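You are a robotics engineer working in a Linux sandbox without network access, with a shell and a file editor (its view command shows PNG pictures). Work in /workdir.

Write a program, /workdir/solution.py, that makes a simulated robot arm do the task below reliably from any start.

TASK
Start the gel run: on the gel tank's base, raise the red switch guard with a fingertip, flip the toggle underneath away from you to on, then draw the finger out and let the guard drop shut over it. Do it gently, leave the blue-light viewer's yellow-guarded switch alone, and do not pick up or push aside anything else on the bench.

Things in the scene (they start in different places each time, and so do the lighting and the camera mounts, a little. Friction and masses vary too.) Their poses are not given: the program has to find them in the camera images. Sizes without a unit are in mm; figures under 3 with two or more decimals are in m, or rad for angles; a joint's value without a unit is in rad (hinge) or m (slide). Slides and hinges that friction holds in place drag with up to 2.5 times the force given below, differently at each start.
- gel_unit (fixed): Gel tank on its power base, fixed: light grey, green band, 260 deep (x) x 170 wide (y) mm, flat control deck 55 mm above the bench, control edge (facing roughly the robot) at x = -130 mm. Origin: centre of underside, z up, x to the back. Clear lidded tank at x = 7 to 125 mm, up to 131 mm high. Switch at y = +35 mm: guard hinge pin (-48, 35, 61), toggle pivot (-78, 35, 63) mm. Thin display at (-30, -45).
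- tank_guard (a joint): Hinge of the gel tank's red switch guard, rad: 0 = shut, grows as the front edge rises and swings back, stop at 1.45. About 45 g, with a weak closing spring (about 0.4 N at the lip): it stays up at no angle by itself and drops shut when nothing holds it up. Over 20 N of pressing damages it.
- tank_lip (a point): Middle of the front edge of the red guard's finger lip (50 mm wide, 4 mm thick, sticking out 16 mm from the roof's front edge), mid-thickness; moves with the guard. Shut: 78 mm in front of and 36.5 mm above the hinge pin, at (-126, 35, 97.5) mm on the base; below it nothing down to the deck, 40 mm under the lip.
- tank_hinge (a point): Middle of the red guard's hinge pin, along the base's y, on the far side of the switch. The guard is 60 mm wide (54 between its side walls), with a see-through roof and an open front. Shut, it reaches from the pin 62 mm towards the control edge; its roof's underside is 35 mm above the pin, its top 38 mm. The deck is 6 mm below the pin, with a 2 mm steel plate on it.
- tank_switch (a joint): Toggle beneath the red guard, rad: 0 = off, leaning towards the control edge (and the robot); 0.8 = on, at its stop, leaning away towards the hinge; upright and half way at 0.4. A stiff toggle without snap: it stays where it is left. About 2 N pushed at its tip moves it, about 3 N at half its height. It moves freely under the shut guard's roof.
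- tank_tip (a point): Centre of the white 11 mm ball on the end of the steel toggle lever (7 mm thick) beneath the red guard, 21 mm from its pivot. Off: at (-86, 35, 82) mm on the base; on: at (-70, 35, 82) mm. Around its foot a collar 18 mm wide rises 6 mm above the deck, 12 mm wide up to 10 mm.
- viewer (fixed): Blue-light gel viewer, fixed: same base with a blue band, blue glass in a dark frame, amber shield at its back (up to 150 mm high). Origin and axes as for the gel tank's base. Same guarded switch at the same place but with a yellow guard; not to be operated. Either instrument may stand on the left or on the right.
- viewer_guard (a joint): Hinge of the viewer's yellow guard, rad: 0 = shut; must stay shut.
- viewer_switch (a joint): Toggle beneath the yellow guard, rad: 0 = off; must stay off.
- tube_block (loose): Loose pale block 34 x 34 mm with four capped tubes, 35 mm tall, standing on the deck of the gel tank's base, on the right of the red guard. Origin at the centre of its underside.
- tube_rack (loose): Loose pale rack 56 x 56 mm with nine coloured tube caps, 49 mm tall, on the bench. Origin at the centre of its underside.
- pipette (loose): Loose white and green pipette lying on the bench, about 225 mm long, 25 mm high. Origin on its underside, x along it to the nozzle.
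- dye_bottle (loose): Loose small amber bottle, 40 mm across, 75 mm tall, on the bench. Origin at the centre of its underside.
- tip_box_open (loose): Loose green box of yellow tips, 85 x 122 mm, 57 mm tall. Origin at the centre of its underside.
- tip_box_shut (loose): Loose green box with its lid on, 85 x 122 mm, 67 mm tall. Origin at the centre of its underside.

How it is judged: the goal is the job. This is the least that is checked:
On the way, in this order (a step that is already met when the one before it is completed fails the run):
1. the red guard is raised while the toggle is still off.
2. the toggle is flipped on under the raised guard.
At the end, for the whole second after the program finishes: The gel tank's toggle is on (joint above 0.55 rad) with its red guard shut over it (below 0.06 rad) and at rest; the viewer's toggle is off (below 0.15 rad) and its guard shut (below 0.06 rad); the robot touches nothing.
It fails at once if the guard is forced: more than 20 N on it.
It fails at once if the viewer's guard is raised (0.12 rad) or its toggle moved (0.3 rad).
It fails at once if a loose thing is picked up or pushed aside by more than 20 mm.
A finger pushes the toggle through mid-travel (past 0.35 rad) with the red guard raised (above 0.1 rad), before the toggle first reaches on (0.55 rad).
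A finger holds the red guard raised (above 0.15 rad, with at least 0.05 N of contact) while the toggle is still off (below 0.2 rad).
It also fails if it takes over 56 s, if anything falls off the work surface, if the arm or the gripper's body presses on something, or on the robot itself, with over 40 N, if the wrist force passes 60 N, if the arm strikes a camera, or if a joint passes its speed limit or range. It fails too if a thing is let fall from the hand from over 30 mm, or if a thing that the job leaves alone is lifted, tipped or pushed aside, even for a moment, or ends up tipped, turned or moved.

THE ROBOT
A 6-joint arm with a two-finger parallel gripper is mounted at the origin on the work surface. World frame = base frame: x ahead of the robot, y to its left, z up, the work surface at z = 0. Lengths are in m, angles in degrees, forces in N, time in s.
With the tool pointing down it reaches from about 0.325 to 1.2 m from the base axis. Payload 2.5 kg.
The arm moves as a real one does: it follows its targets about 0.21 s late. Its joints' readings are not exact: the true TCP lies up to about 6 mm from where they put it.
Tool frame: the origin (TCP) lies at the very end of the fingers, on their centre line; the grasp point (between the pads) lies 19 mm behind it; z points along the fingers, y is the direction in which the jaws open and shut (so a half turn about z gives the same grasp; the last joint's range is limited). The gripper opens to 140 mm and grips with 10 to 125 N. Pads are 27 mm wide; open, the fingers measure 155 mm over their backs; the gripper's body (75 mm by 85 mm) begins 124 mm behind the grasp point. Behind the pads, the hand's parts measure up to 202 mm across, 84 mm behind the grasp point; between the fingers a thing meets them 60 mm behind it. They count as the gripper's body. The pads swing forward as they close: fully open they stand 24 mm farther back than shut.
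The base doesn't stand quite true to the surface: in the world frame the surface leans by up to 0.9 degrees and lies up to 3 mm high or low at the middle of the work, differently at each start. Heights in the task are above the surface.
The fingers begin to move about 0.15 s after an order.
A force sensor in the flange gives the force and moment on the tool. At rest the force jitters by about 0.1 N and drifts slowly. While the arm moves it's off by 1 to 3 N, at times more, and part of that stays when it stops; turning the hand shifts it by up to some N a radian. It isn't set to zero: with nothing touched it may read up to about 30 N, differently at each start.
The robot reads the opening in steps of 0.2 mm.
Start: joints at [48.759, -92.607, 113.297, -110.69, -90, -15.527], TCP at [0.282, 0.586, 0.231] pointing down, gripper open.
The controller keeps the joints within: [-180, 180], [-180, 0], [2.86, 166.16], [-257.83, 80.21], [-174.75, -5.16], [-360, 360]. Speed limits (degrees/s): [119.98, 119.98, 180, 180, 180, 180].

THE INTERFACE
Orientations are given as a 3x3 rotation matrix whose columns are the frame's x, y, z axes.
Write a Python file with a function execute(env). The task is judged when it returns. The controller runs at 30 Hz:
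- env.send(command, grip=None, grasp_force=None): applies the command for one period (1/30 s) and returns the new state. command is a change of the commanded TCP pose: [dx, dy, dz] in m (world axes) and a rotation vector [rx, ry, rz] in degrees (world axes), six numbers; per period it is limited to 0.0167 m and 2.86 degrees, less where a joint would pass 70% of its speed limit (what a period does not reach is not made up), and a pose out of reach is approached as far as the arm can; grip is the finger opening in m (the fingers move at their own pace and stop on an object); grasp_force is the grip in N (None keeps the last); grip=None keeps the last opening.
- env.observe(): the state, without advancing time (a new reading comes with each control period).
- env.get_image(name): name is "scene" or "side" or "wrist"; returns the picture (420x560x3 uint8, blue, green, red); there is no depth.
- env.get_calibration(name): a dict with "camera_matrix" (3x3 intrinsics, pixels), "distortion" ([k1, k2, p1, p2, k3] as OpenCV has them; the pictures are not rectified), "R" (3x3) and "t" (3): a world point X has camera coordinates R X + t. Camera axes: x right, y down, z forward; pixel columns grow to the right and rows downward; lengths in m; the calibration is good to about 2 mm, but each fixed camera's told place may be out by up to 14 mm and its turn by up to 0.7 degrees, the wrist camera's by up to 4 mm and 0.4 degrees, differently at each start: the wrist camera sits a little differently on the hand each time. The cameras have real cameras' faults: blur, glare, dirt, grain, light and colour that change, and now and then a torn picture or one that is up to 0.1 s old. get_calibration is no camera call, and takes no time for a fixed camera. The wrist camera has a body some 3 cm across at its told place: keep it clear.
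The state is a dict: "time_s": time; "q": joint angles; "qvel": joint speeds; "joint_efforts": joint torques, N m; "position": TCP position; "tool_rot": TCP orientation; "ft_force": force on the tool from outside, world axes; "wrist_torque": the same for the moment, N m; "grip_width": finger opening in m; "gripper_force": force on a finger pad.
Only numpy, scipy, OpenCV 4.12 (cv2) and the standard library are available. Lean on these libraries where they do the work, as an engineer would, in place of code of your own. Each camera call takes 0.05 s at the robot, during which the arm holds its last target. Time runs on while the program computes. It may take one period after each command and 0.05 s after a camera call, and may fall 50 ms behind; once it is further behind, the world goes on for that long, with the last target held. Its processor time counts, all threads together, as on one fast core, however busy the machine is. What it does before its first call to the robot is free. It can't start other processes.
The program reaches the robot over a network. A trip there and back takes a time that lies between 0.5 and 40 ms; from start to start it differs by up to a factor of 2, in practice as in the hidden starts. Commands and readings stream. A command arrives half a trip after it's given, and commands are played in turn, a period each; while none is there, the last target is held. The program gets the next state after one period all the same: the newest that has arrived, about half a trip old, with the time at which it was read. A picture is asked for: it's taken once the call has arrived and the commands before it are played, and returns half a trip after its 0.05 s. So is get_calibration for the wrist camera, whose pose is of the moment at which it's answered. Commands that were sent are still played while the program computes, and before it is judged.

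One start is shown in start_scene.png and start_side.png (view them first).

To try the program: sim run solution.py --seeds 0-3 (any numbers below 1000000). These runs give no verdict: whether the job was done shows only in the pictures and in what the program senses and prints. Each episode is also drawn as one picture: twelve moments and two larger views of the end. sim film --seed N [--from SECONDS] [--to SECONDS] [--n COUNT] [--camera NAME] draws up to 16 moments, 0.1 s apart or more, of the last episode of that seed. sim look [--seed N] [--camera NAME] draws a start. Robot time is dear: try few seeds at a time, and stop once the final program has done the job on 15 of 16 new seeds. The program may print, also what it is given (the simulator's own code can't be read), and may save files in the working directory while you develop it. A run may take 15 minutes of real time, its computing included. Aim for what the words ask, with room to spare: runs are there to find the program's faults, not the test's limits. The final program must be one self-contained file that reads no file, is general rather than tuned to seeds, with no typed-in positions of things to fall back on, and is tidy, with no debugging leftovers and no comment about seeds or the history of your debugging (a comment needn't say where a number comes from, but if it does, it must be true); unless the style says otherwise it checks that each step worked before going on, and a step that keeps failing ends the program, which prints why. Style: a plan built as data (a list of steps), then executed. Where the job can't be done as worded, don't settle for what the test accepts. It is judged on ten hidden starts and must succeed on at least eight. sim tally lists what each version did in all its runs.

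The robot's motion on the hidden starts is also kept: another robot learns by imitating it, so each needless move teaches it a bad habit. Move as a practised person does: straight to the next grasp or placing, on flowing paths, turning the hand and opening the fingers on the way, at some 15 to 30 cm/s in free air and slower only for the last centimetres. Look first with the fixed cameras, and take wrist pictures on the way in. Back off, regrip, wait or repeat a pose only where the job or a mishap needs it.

View /workdir/start_scene.png

View /workdir/start_side.png

```bash
cd /workdir; ls -la; sim --help; nproc; python3 -V
```

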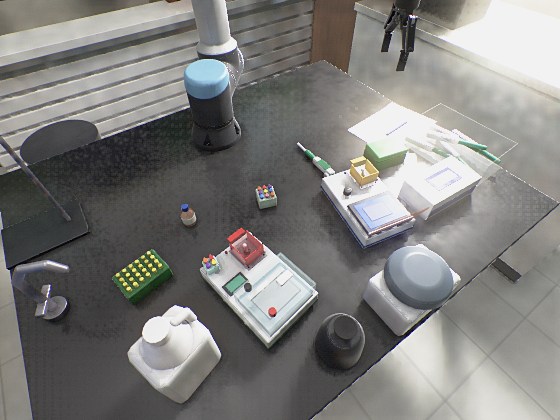

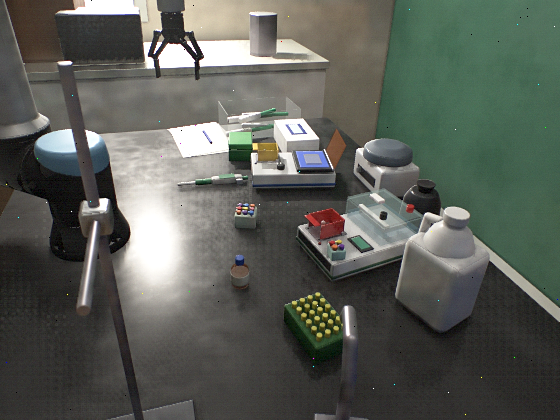

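```text
total 760
drwxr-xr-x  3 agent agent   4096 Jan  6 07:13 .
drwxr-xr-x 23 root  root    4096 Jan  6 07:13 ..
drwxr-xr-x  2 agent agent   4096 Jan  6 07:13 pics
-rw-r--r--  1 agent agent 380355 Jan  1  1970 start_scene.png
-rw-r--r--  1 agent agent 384855 Jan  1  1970 start_side.png
usage: sim [-h] {run,look,film,tally} ...

positional arguments:
  {run,look,film,tally}

options:
  -h, --help            show this help message and exit
4
Python 3.13.15
```

```bash
cd /workdir; for c in run look film tally; do sim $c --help; done; sim look --seed 1; sim look --seed 2 --camera wrist; ls pics
```

```text
usage: sim run [-h] [--seeds SEEDS] [--film] program

positional arguments:
  program

options:
  -h, --help     show this help message and exit
  --seeds SEEDS
  --film
usage: sim look [-h] [--seed SEED] [--camera CAMERA]

options:
  -h, --help       show this help message and exit
  --seed SEED
  --camera CAMERA
usage: sim film [-h] [--seed SEED] [--from START] [--to STOP] [--n N]
                [--camera CAMERA]

options:
  -h, --help       show this help message and exit
  --seed SEED
  --from START
  --to STOP
  --n N
  --camera CAMERA
usage: sim tally [-h] [program]

positional arguments:
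  program

options:
  -h, --help  show this help message and exit
picture: /workdir/pics/look_1.png
picture: /workdir/pics/look_2.png
look_1.png
look_2.png
```

View /workdir/pics/look_1.png

View /workdir/pics/look_2.png

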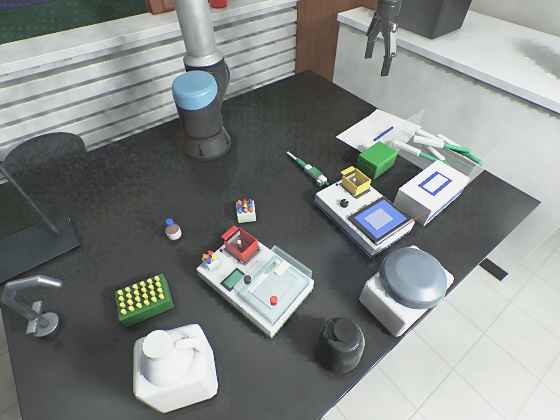

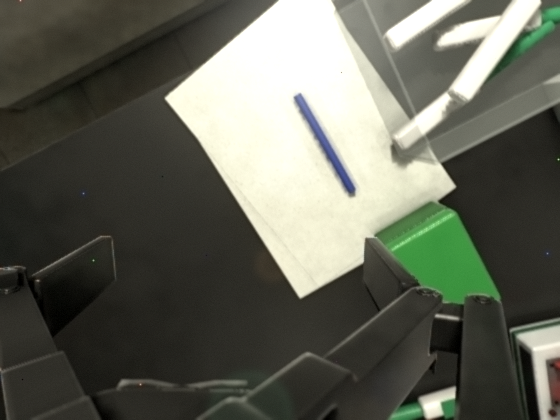

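```bash
cd /workdir; mkdir -p data; cat > probe.py <<'E'
import numpy as np, cv2, pickle, os, time
def execute(env):
    s=env.observe()
    d={'s':s}
    for n in ('scene','side','wrist'):
        d[n]=(env.get_image(n),env.get_calibration(n))
    k=len(os.listdir('/workdir/data'))
    pickle.dump(d,open(f'/workdir/data/p{k}_{os.getpid()}.pkl','wb'))
    np.set_printoptions(precision=4,suppress=True)
    if k==0:
        print(s)
        for n in ('scene','side','wrist'): print(n,d[n][1])
    print(k)
E
sim run probe.py --seeds 0-7; ls data
```

```text
seed 0: ran (1.46 s)
  peaks (forces smoothed over 0.04 s; joint_speed as a share of its limit): {'wrist_N': 0.02, 'joint_speed': 0.0}
  printed:
    3
seed 1: ran (1.46 s)
  peaks (forces smoothed over 0.04 s; joint_speed as a share of its limit): {'wrist_N': 0.03, 'joint_speed': 0.0}
  printed:
    1
seed 2: ran (1.46 s)
  peaks (forces smoothed over 0.04 s; joint_speed as a share of its limit): {'wrist_N': 0.03, 'joint_speed': 0.0}
  printed:
    {'time_s': 0.0, 'q': array([  48.7594,  -92.6069,  113.2971, -110.6896,  -90.0006,  -15.5266]), 'qvel': array([-0.0486, -0.0791,  0.1213,  0.0746,  0.1323, -0.1479]), 'joint_efforts': array([  0.127 , -41.2334, -44.584 ,  -4.2753,  -0.0243,  -0.0145]), 'position': array([0.282 , 0.5856, 0.2312]), 'tool_rot': array([[ 0.4339,  0.901 ,  0.    ],
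           [ 0.901 , -0.4339, -0.    ],
           [-0.    ,  0.    , -1.    ]]), 'ft_force': array([ -0.5005,  -4.2656, -17.6181]), 'wrist_torque': array([ 0.176 ,  0.2265, -0.0584]), 'gripper_force': 0.0, 'grip_width': 0.14012}
    scene {'camera_matrix': array([[320.4075,   0.    , 281.2413],
           [  0.    , 320.4513, 205.6675],
           [  0.    ,   0.    ,   1.    ]]), 'distortion': array([-0.033 ,  0.0374,  0.0003, -0.0001, -0.013 ]), 'R': array([[ 0.5739,  0.8189,  0.0008],
           [ 0.6313, -0.4418, -0.6373],
           [-0.5216,  0.3663, -0.7706]]), 't': array([-0.2702, -0.2765,  1.2715])}
    side {'camera_matrix': array([[428.3912,   0.    , 276.7963],
           [  0.    , 428.3912, 189.9787],
           [  0.    ,   0.    ,   1.    ]]), 'distortion': array([0., 0., 0., 0., 0.]), 'R': array([[ 0.9484, -0.3168,  0.0138],
           [-0.1448, -0.4714, -0.8699],
           [ 0.2821,  0.823 , -0.493 ]]), 't': array([-0.4981,  0.1385,  1.0799])}
    wrist {'camera_matrix': array([[376.88  ,   0.    , 279.5   ],
           [  0.    , 377.7083, 209.5   ],
           [  0.    ,   0.    ,   1.    ]]), 'distortion': array([-0.0602,  0.06  ,  0.    ,  0.    ,  0.    ]), 'R': array([[ 0.9008, -0.4343,  0.0004],
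           [-0.4256, -0.8826,  0.1996],
           [-0.0864, -0.1799, -0.9799]]), 't': array([-0.0245,  0.6115,  0.5898])}
    0
seed 3: ran (1.46 s)
  peaks (forces smoothed over 0.04 s; joint_speed as a share of its limit): {'wrist_N': 0.03, 'joint_speed': 0.0}
  printed:
    2
seed 4: ran (1.46 s)
  peaks (forces smoothed over 0.04 s; joint_speed as a share of its limit): {'wrist_N': 0.03, 'joint_speed': 0.0}
  printed:
    4
seed 5: ran (1.46 s)
  peaks (forces smoothed over 0.04 s; joint_speed as a share of its limit): {'wrist_N': 0.04, 'joint_speed': 0.0}
  printed:
    5
seed 6: ran (1.46 s)
  peaks (forces smoothed over 0.04 s; joint_speed as a share of its limit): {'wrist_N': 0.03, 'joint_speed': 0.0}
  printed:
    6
seed 7: ran (1.46 s)
  peaks (forces smoothed over 0.04 s; joint_speed as a share of its limit): {'wrist_N': 0.03, 'joint_speed': 0.0}
  printed:
    7
8 run
p0_1001.pkl
p1_1000.pkl
p2_999.pkl
p3_998.pkl
p4_1570.pkl
p5_1625.pkl
p6_1630.pkl
p7_1633.pkl
```

```bash
cd /workdir; cat > m.py <<'E'
import pickle,glob,numpy as np,cv2
np.set_printoptions(precision=4,suppress=True)
D=[pickle.load(open(f,'rb')) for f in sorted(glob.glob('data/p*'))]
for n in ('scene','side'):
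    ims=[d[n][0] for d in D]
    cv2.imwrite(f'pics/m_{n}.png',np.vstack([np.hstack(ims[i:i+3]+[ims[0]*0]*(3-len(ims[i:i+3]))) for i in (0,3,6)]))
for d in D:
    s=d['s'];c=d['wrist'][1]
    p=-c['R'].T@c['t']
    print(s['tool_rot'].T@(p-s['position']), [-d[n][1]['R'].T@d[n][1]['t'] for n in('scene','side')])
print(s['tool_rot'].T@c['R'].T)
E
python3 m.py
```

View /workdir/pics/m_scene.png

View /workdir/pics/m_side.png

```text
[ 0.0669  0.0247 -0.2247] [array([ 0.9928, -0.3666,  0.8039]), array([ 0.1879, -0.9813,  0.6598])]
[ 0.0669  0.0247 -0.2247] [array([ 0.9941, -0.3892,  0.7769]), array([ 0.1992, -0.9827,  0.6524])]
[ 0.0669  0.0247 -0.2247] [array([ 0.9847, -0.3753,  0.8121]), array([ 0.1613, -0.9679,  0.6258])]
[ 0.0669  0.0247 -0.2247] [array([ 0.9784, -0.3777,  0.8285]), array([ 0.1915, -1.002 ,  0.6272])]
[ 0.0669  0.0247 -0.2247] [array([ 1.0007, -0.347 ,  0.8145]), array([ 0.2123, -1.0114,  0.6709])]
[ 0.0669  0.0247 -0.2247] [array([ 0.9886, -0.3884,  0.8057]), array([ 0.1699, -0.9957,  0.6445])]
[ 0.0669  0.0247 -0.2247] [array([ 0.9905, -0.372 ,  0.8165]), array([ 0.1952, -0.9904,  0.6553])]
[ 0.0669  0.0247 -0.2247] [array([ 0.9648, -0.391 ,  0.7851]), array([ 0.1664, -1.0045,  0.6451])]
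[[-0.0005 -0.9799 -0.1996]
 [ 1.     -0.0005  0.0002]
 [-0.0004 -0.1996  0.9799]]
```

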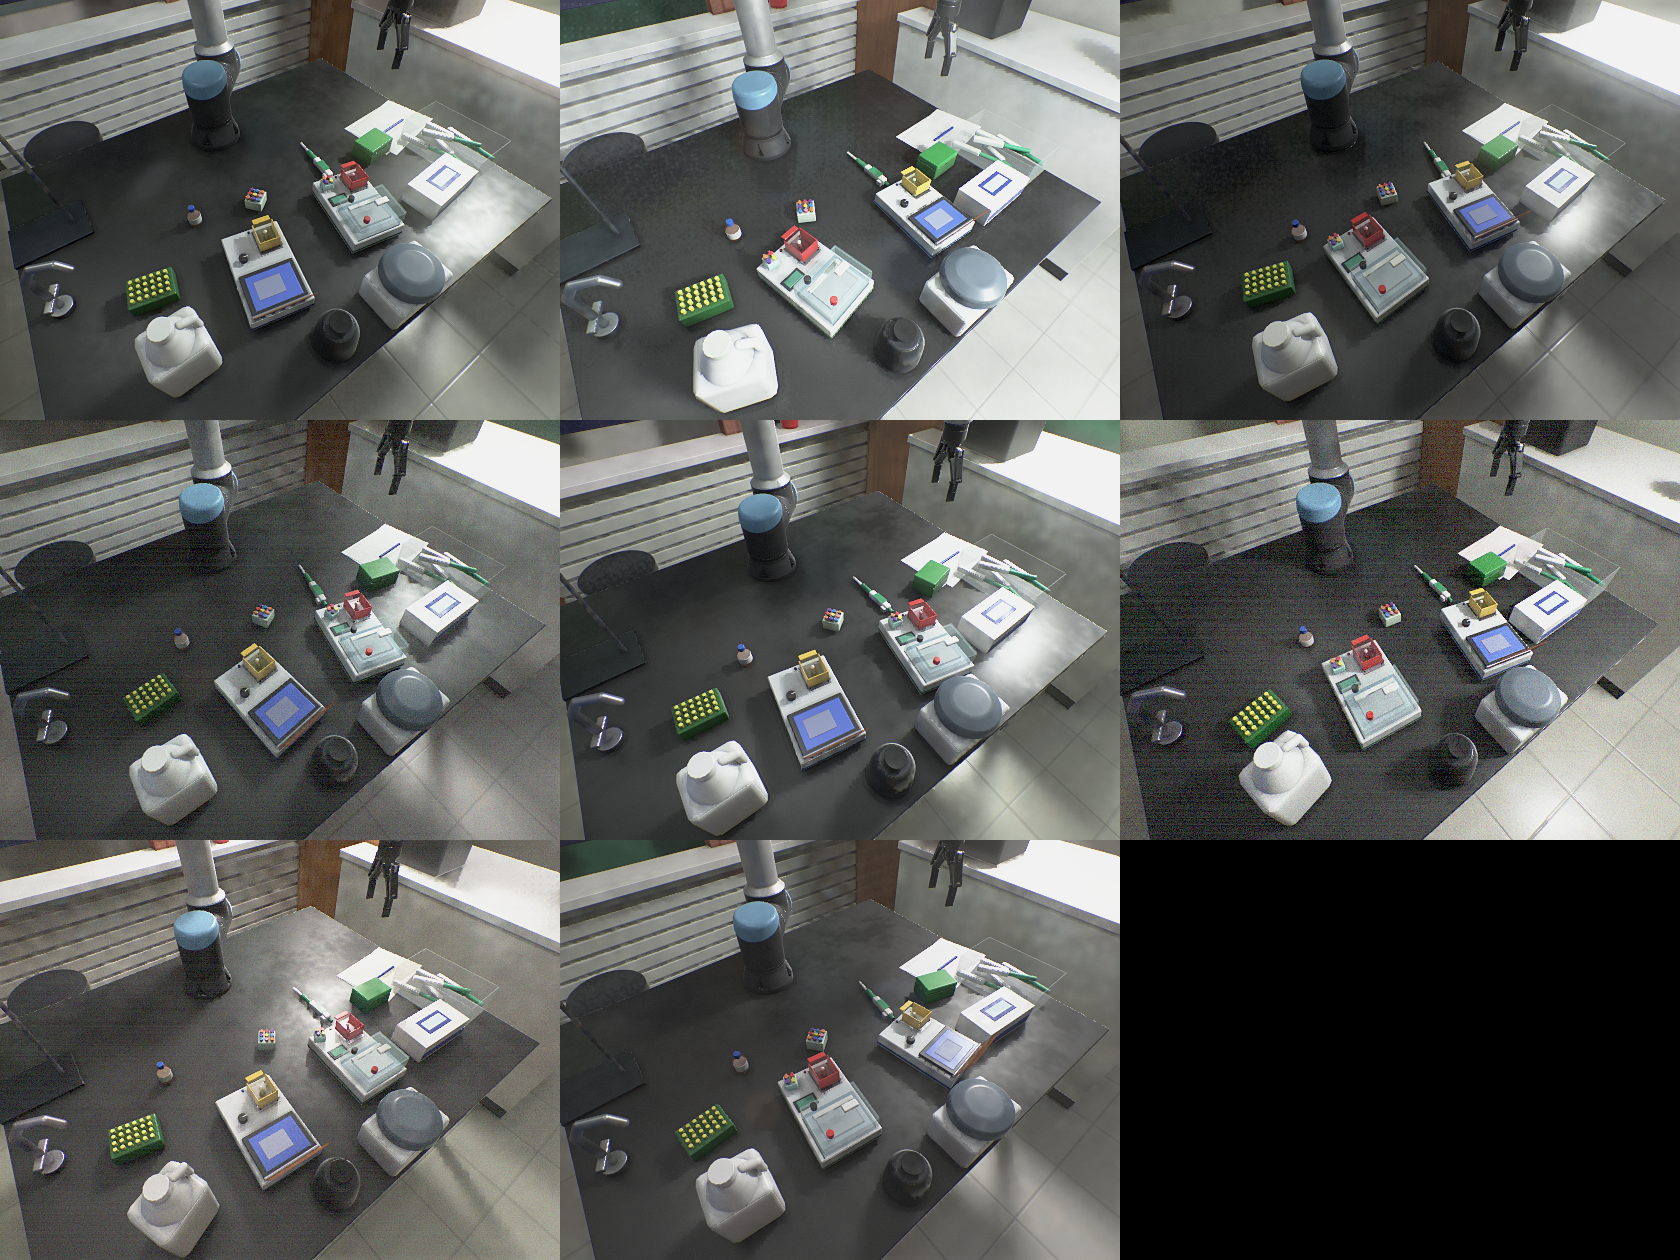

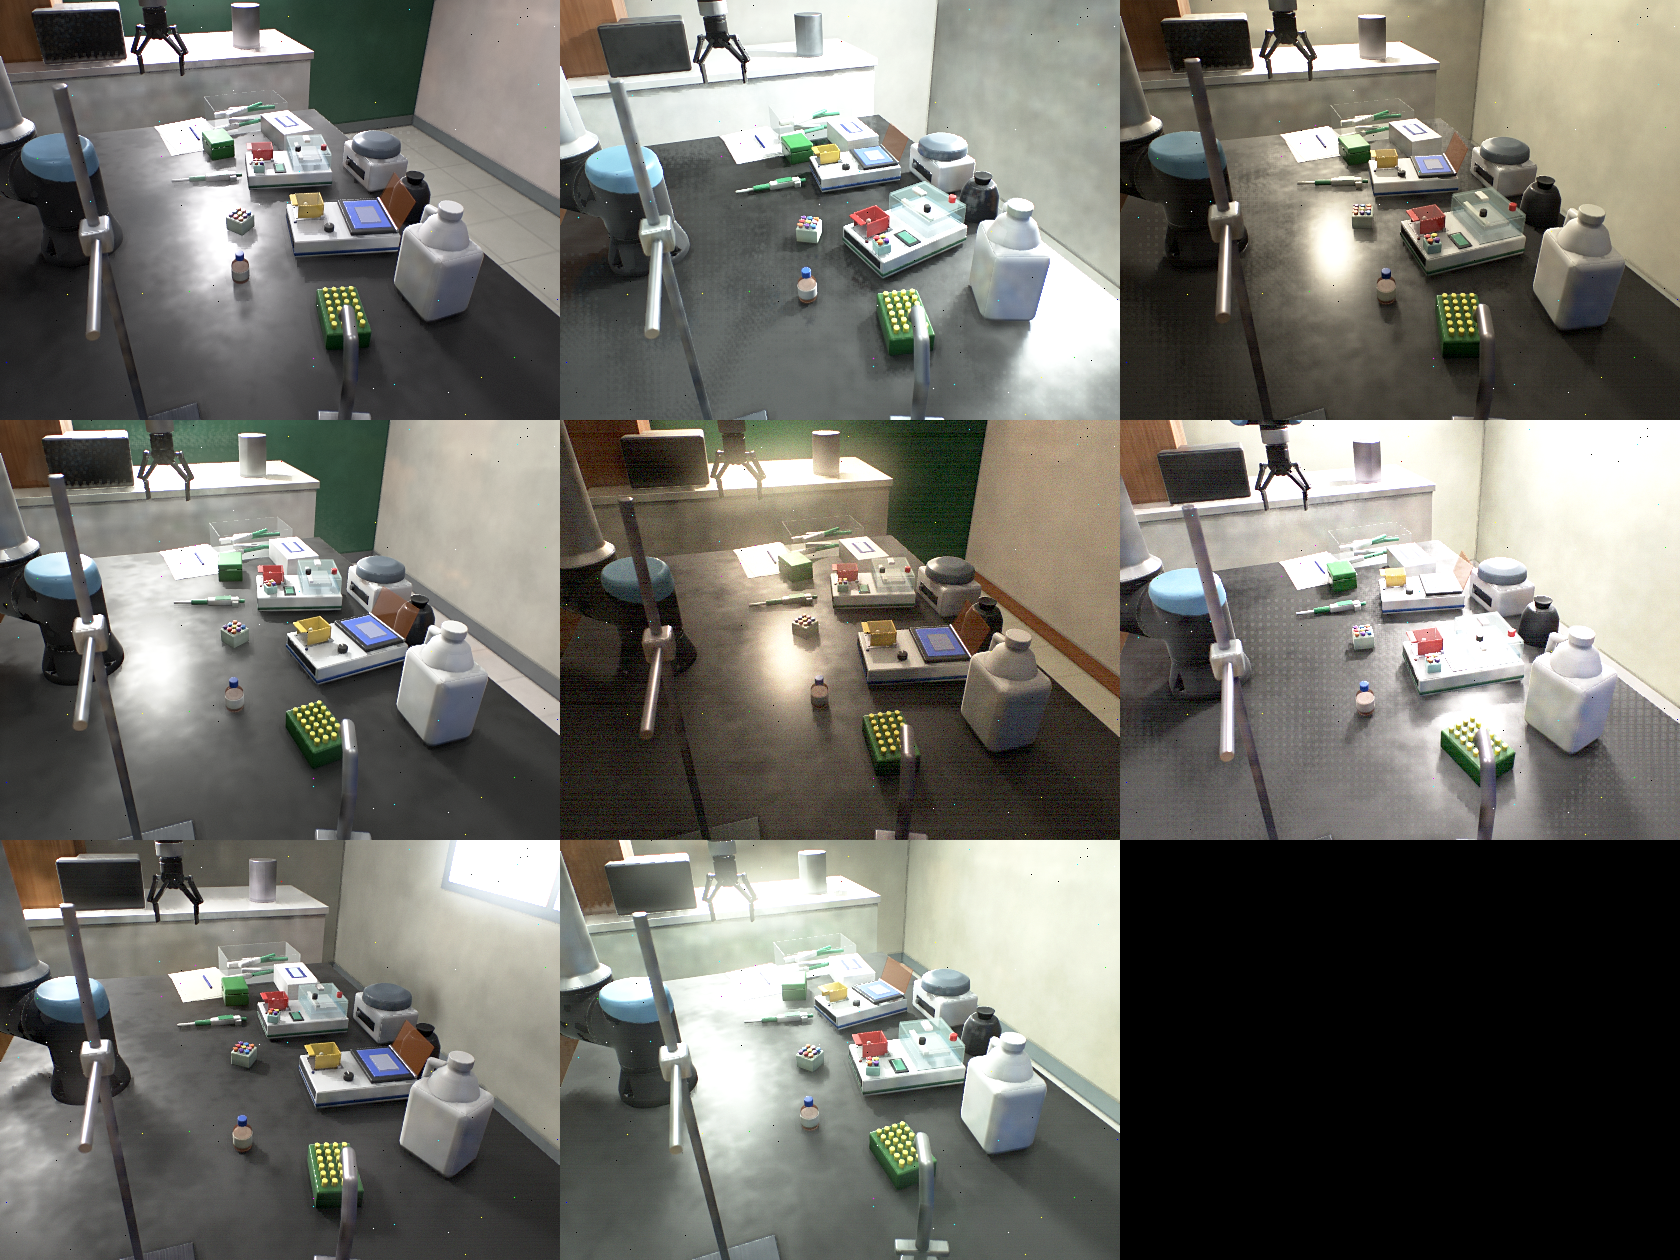

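```bash
cd /workdir; cat > kin.py <<'E'
import numpy as np
from scipy.spatial.transform import Rotation as Rot
from scipy.optimize import least_squares
d=[.1807,0,0,.17415,.11985,.11655];a=[0,-.6127,-.57155,0,0,0];al=[90,0,0,90,-90,0]
def fk(q,L=0.0):
    T=np.diag([-1.,-1,1,1]);out=[]
    for i in range(6):
        t=np.radians(q[i]);A=np.radians(al[i]);c,s=np.cos(t),np.sin(t)
        T=T@np.array([[c,-s*np.cos(A),s*np.sin(A),a[i]*c],[s,c*np.cos(A),-c*np.sin(A),a[i]*s],[0,np.sin(A),np.cos(A),d[i]],[0,0,0,1]]);out.append(T)
    return out
q0=np.array([48.759,-92.607,113.297,-110.69,-90,-15.527])
if __name__=='__main__':
    np.set_printoptions(precision=4,suppress=True)
    print(fk(q0)[-1])
E
python3 kin.py
cat > m2.py <<'E'
import pickle,glob,numpy as np,cv2
np.set_printoptions(precision=4,suppress=True)
D=[pickle.load(open(f,'rb')) for f in sorted(glob.glob('data/p*'))]
cr=[]
for d in D:
    im,c=d['scene'];f=cv2.GaussianBlur(im,(0,0),1).astype(float)
    red=(f[...,2]-np.maximum(f[...,0],f[...,1]))/(f[...,2]+20)
    m=(red>.3).astype(np.uint8);m[:130]=0
    n,l,st,ce=cv2.connectedComponentsWithStats(m);k=1+np.argmax(st[1:,4])
    u=cv2.undistortPoints(ce[k][None,None],c['camera_matrix'],c['distortion'])[0,0]
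    o=-c['R'].T@c['t'];r=c['R'].T@np.r_[u,1];print(o+r*(.085-o[2])/r[2],np.sort(st[1:,4])[::-1][:4])
    x,y=ce[k].astype(int);cr.append(cv2.resize(im[y-35:y+95,x-60:x+80],None,fx=3.5,fy=3.5,interpolation=cv2.INTER_CUBIC))
cv2.imwrite('pics/c.png',np.vstack([np.hstack(cr[:4]),np.hstack(cr[4:])]))
E
python3 m2.py
```

View /workdir/pics/c.png

```text
[[ 0.901  -0.4339 -0.      0.2822]
 [-0.4339 -0.901   0.      0.586 ]
 [-0.     -0.     -1.      0.4743]
 [ 0.      0.      0.      1.    ]]
[0.5354 0.2355 0.085 ] [451  24  17   9]
[ 0.5406 -0.172   0.085 ] [554  46  19  14]
[ 0.5251 -0.1572  0.085 ] [457  45  15  12]
[0.5534 0.2505 0.085 ] [269  26  20  14]
[0.5682 0.2483 0.085 ] [384  27  13  10]
[ 0.5281 -0.153   0.085 ] [438  43  14  13]
[0.5551 0.2475 0.085 ] [140  78  24   4]
[ 0.5329 -0.1126  0.085 ] [424  49  18  16]
```

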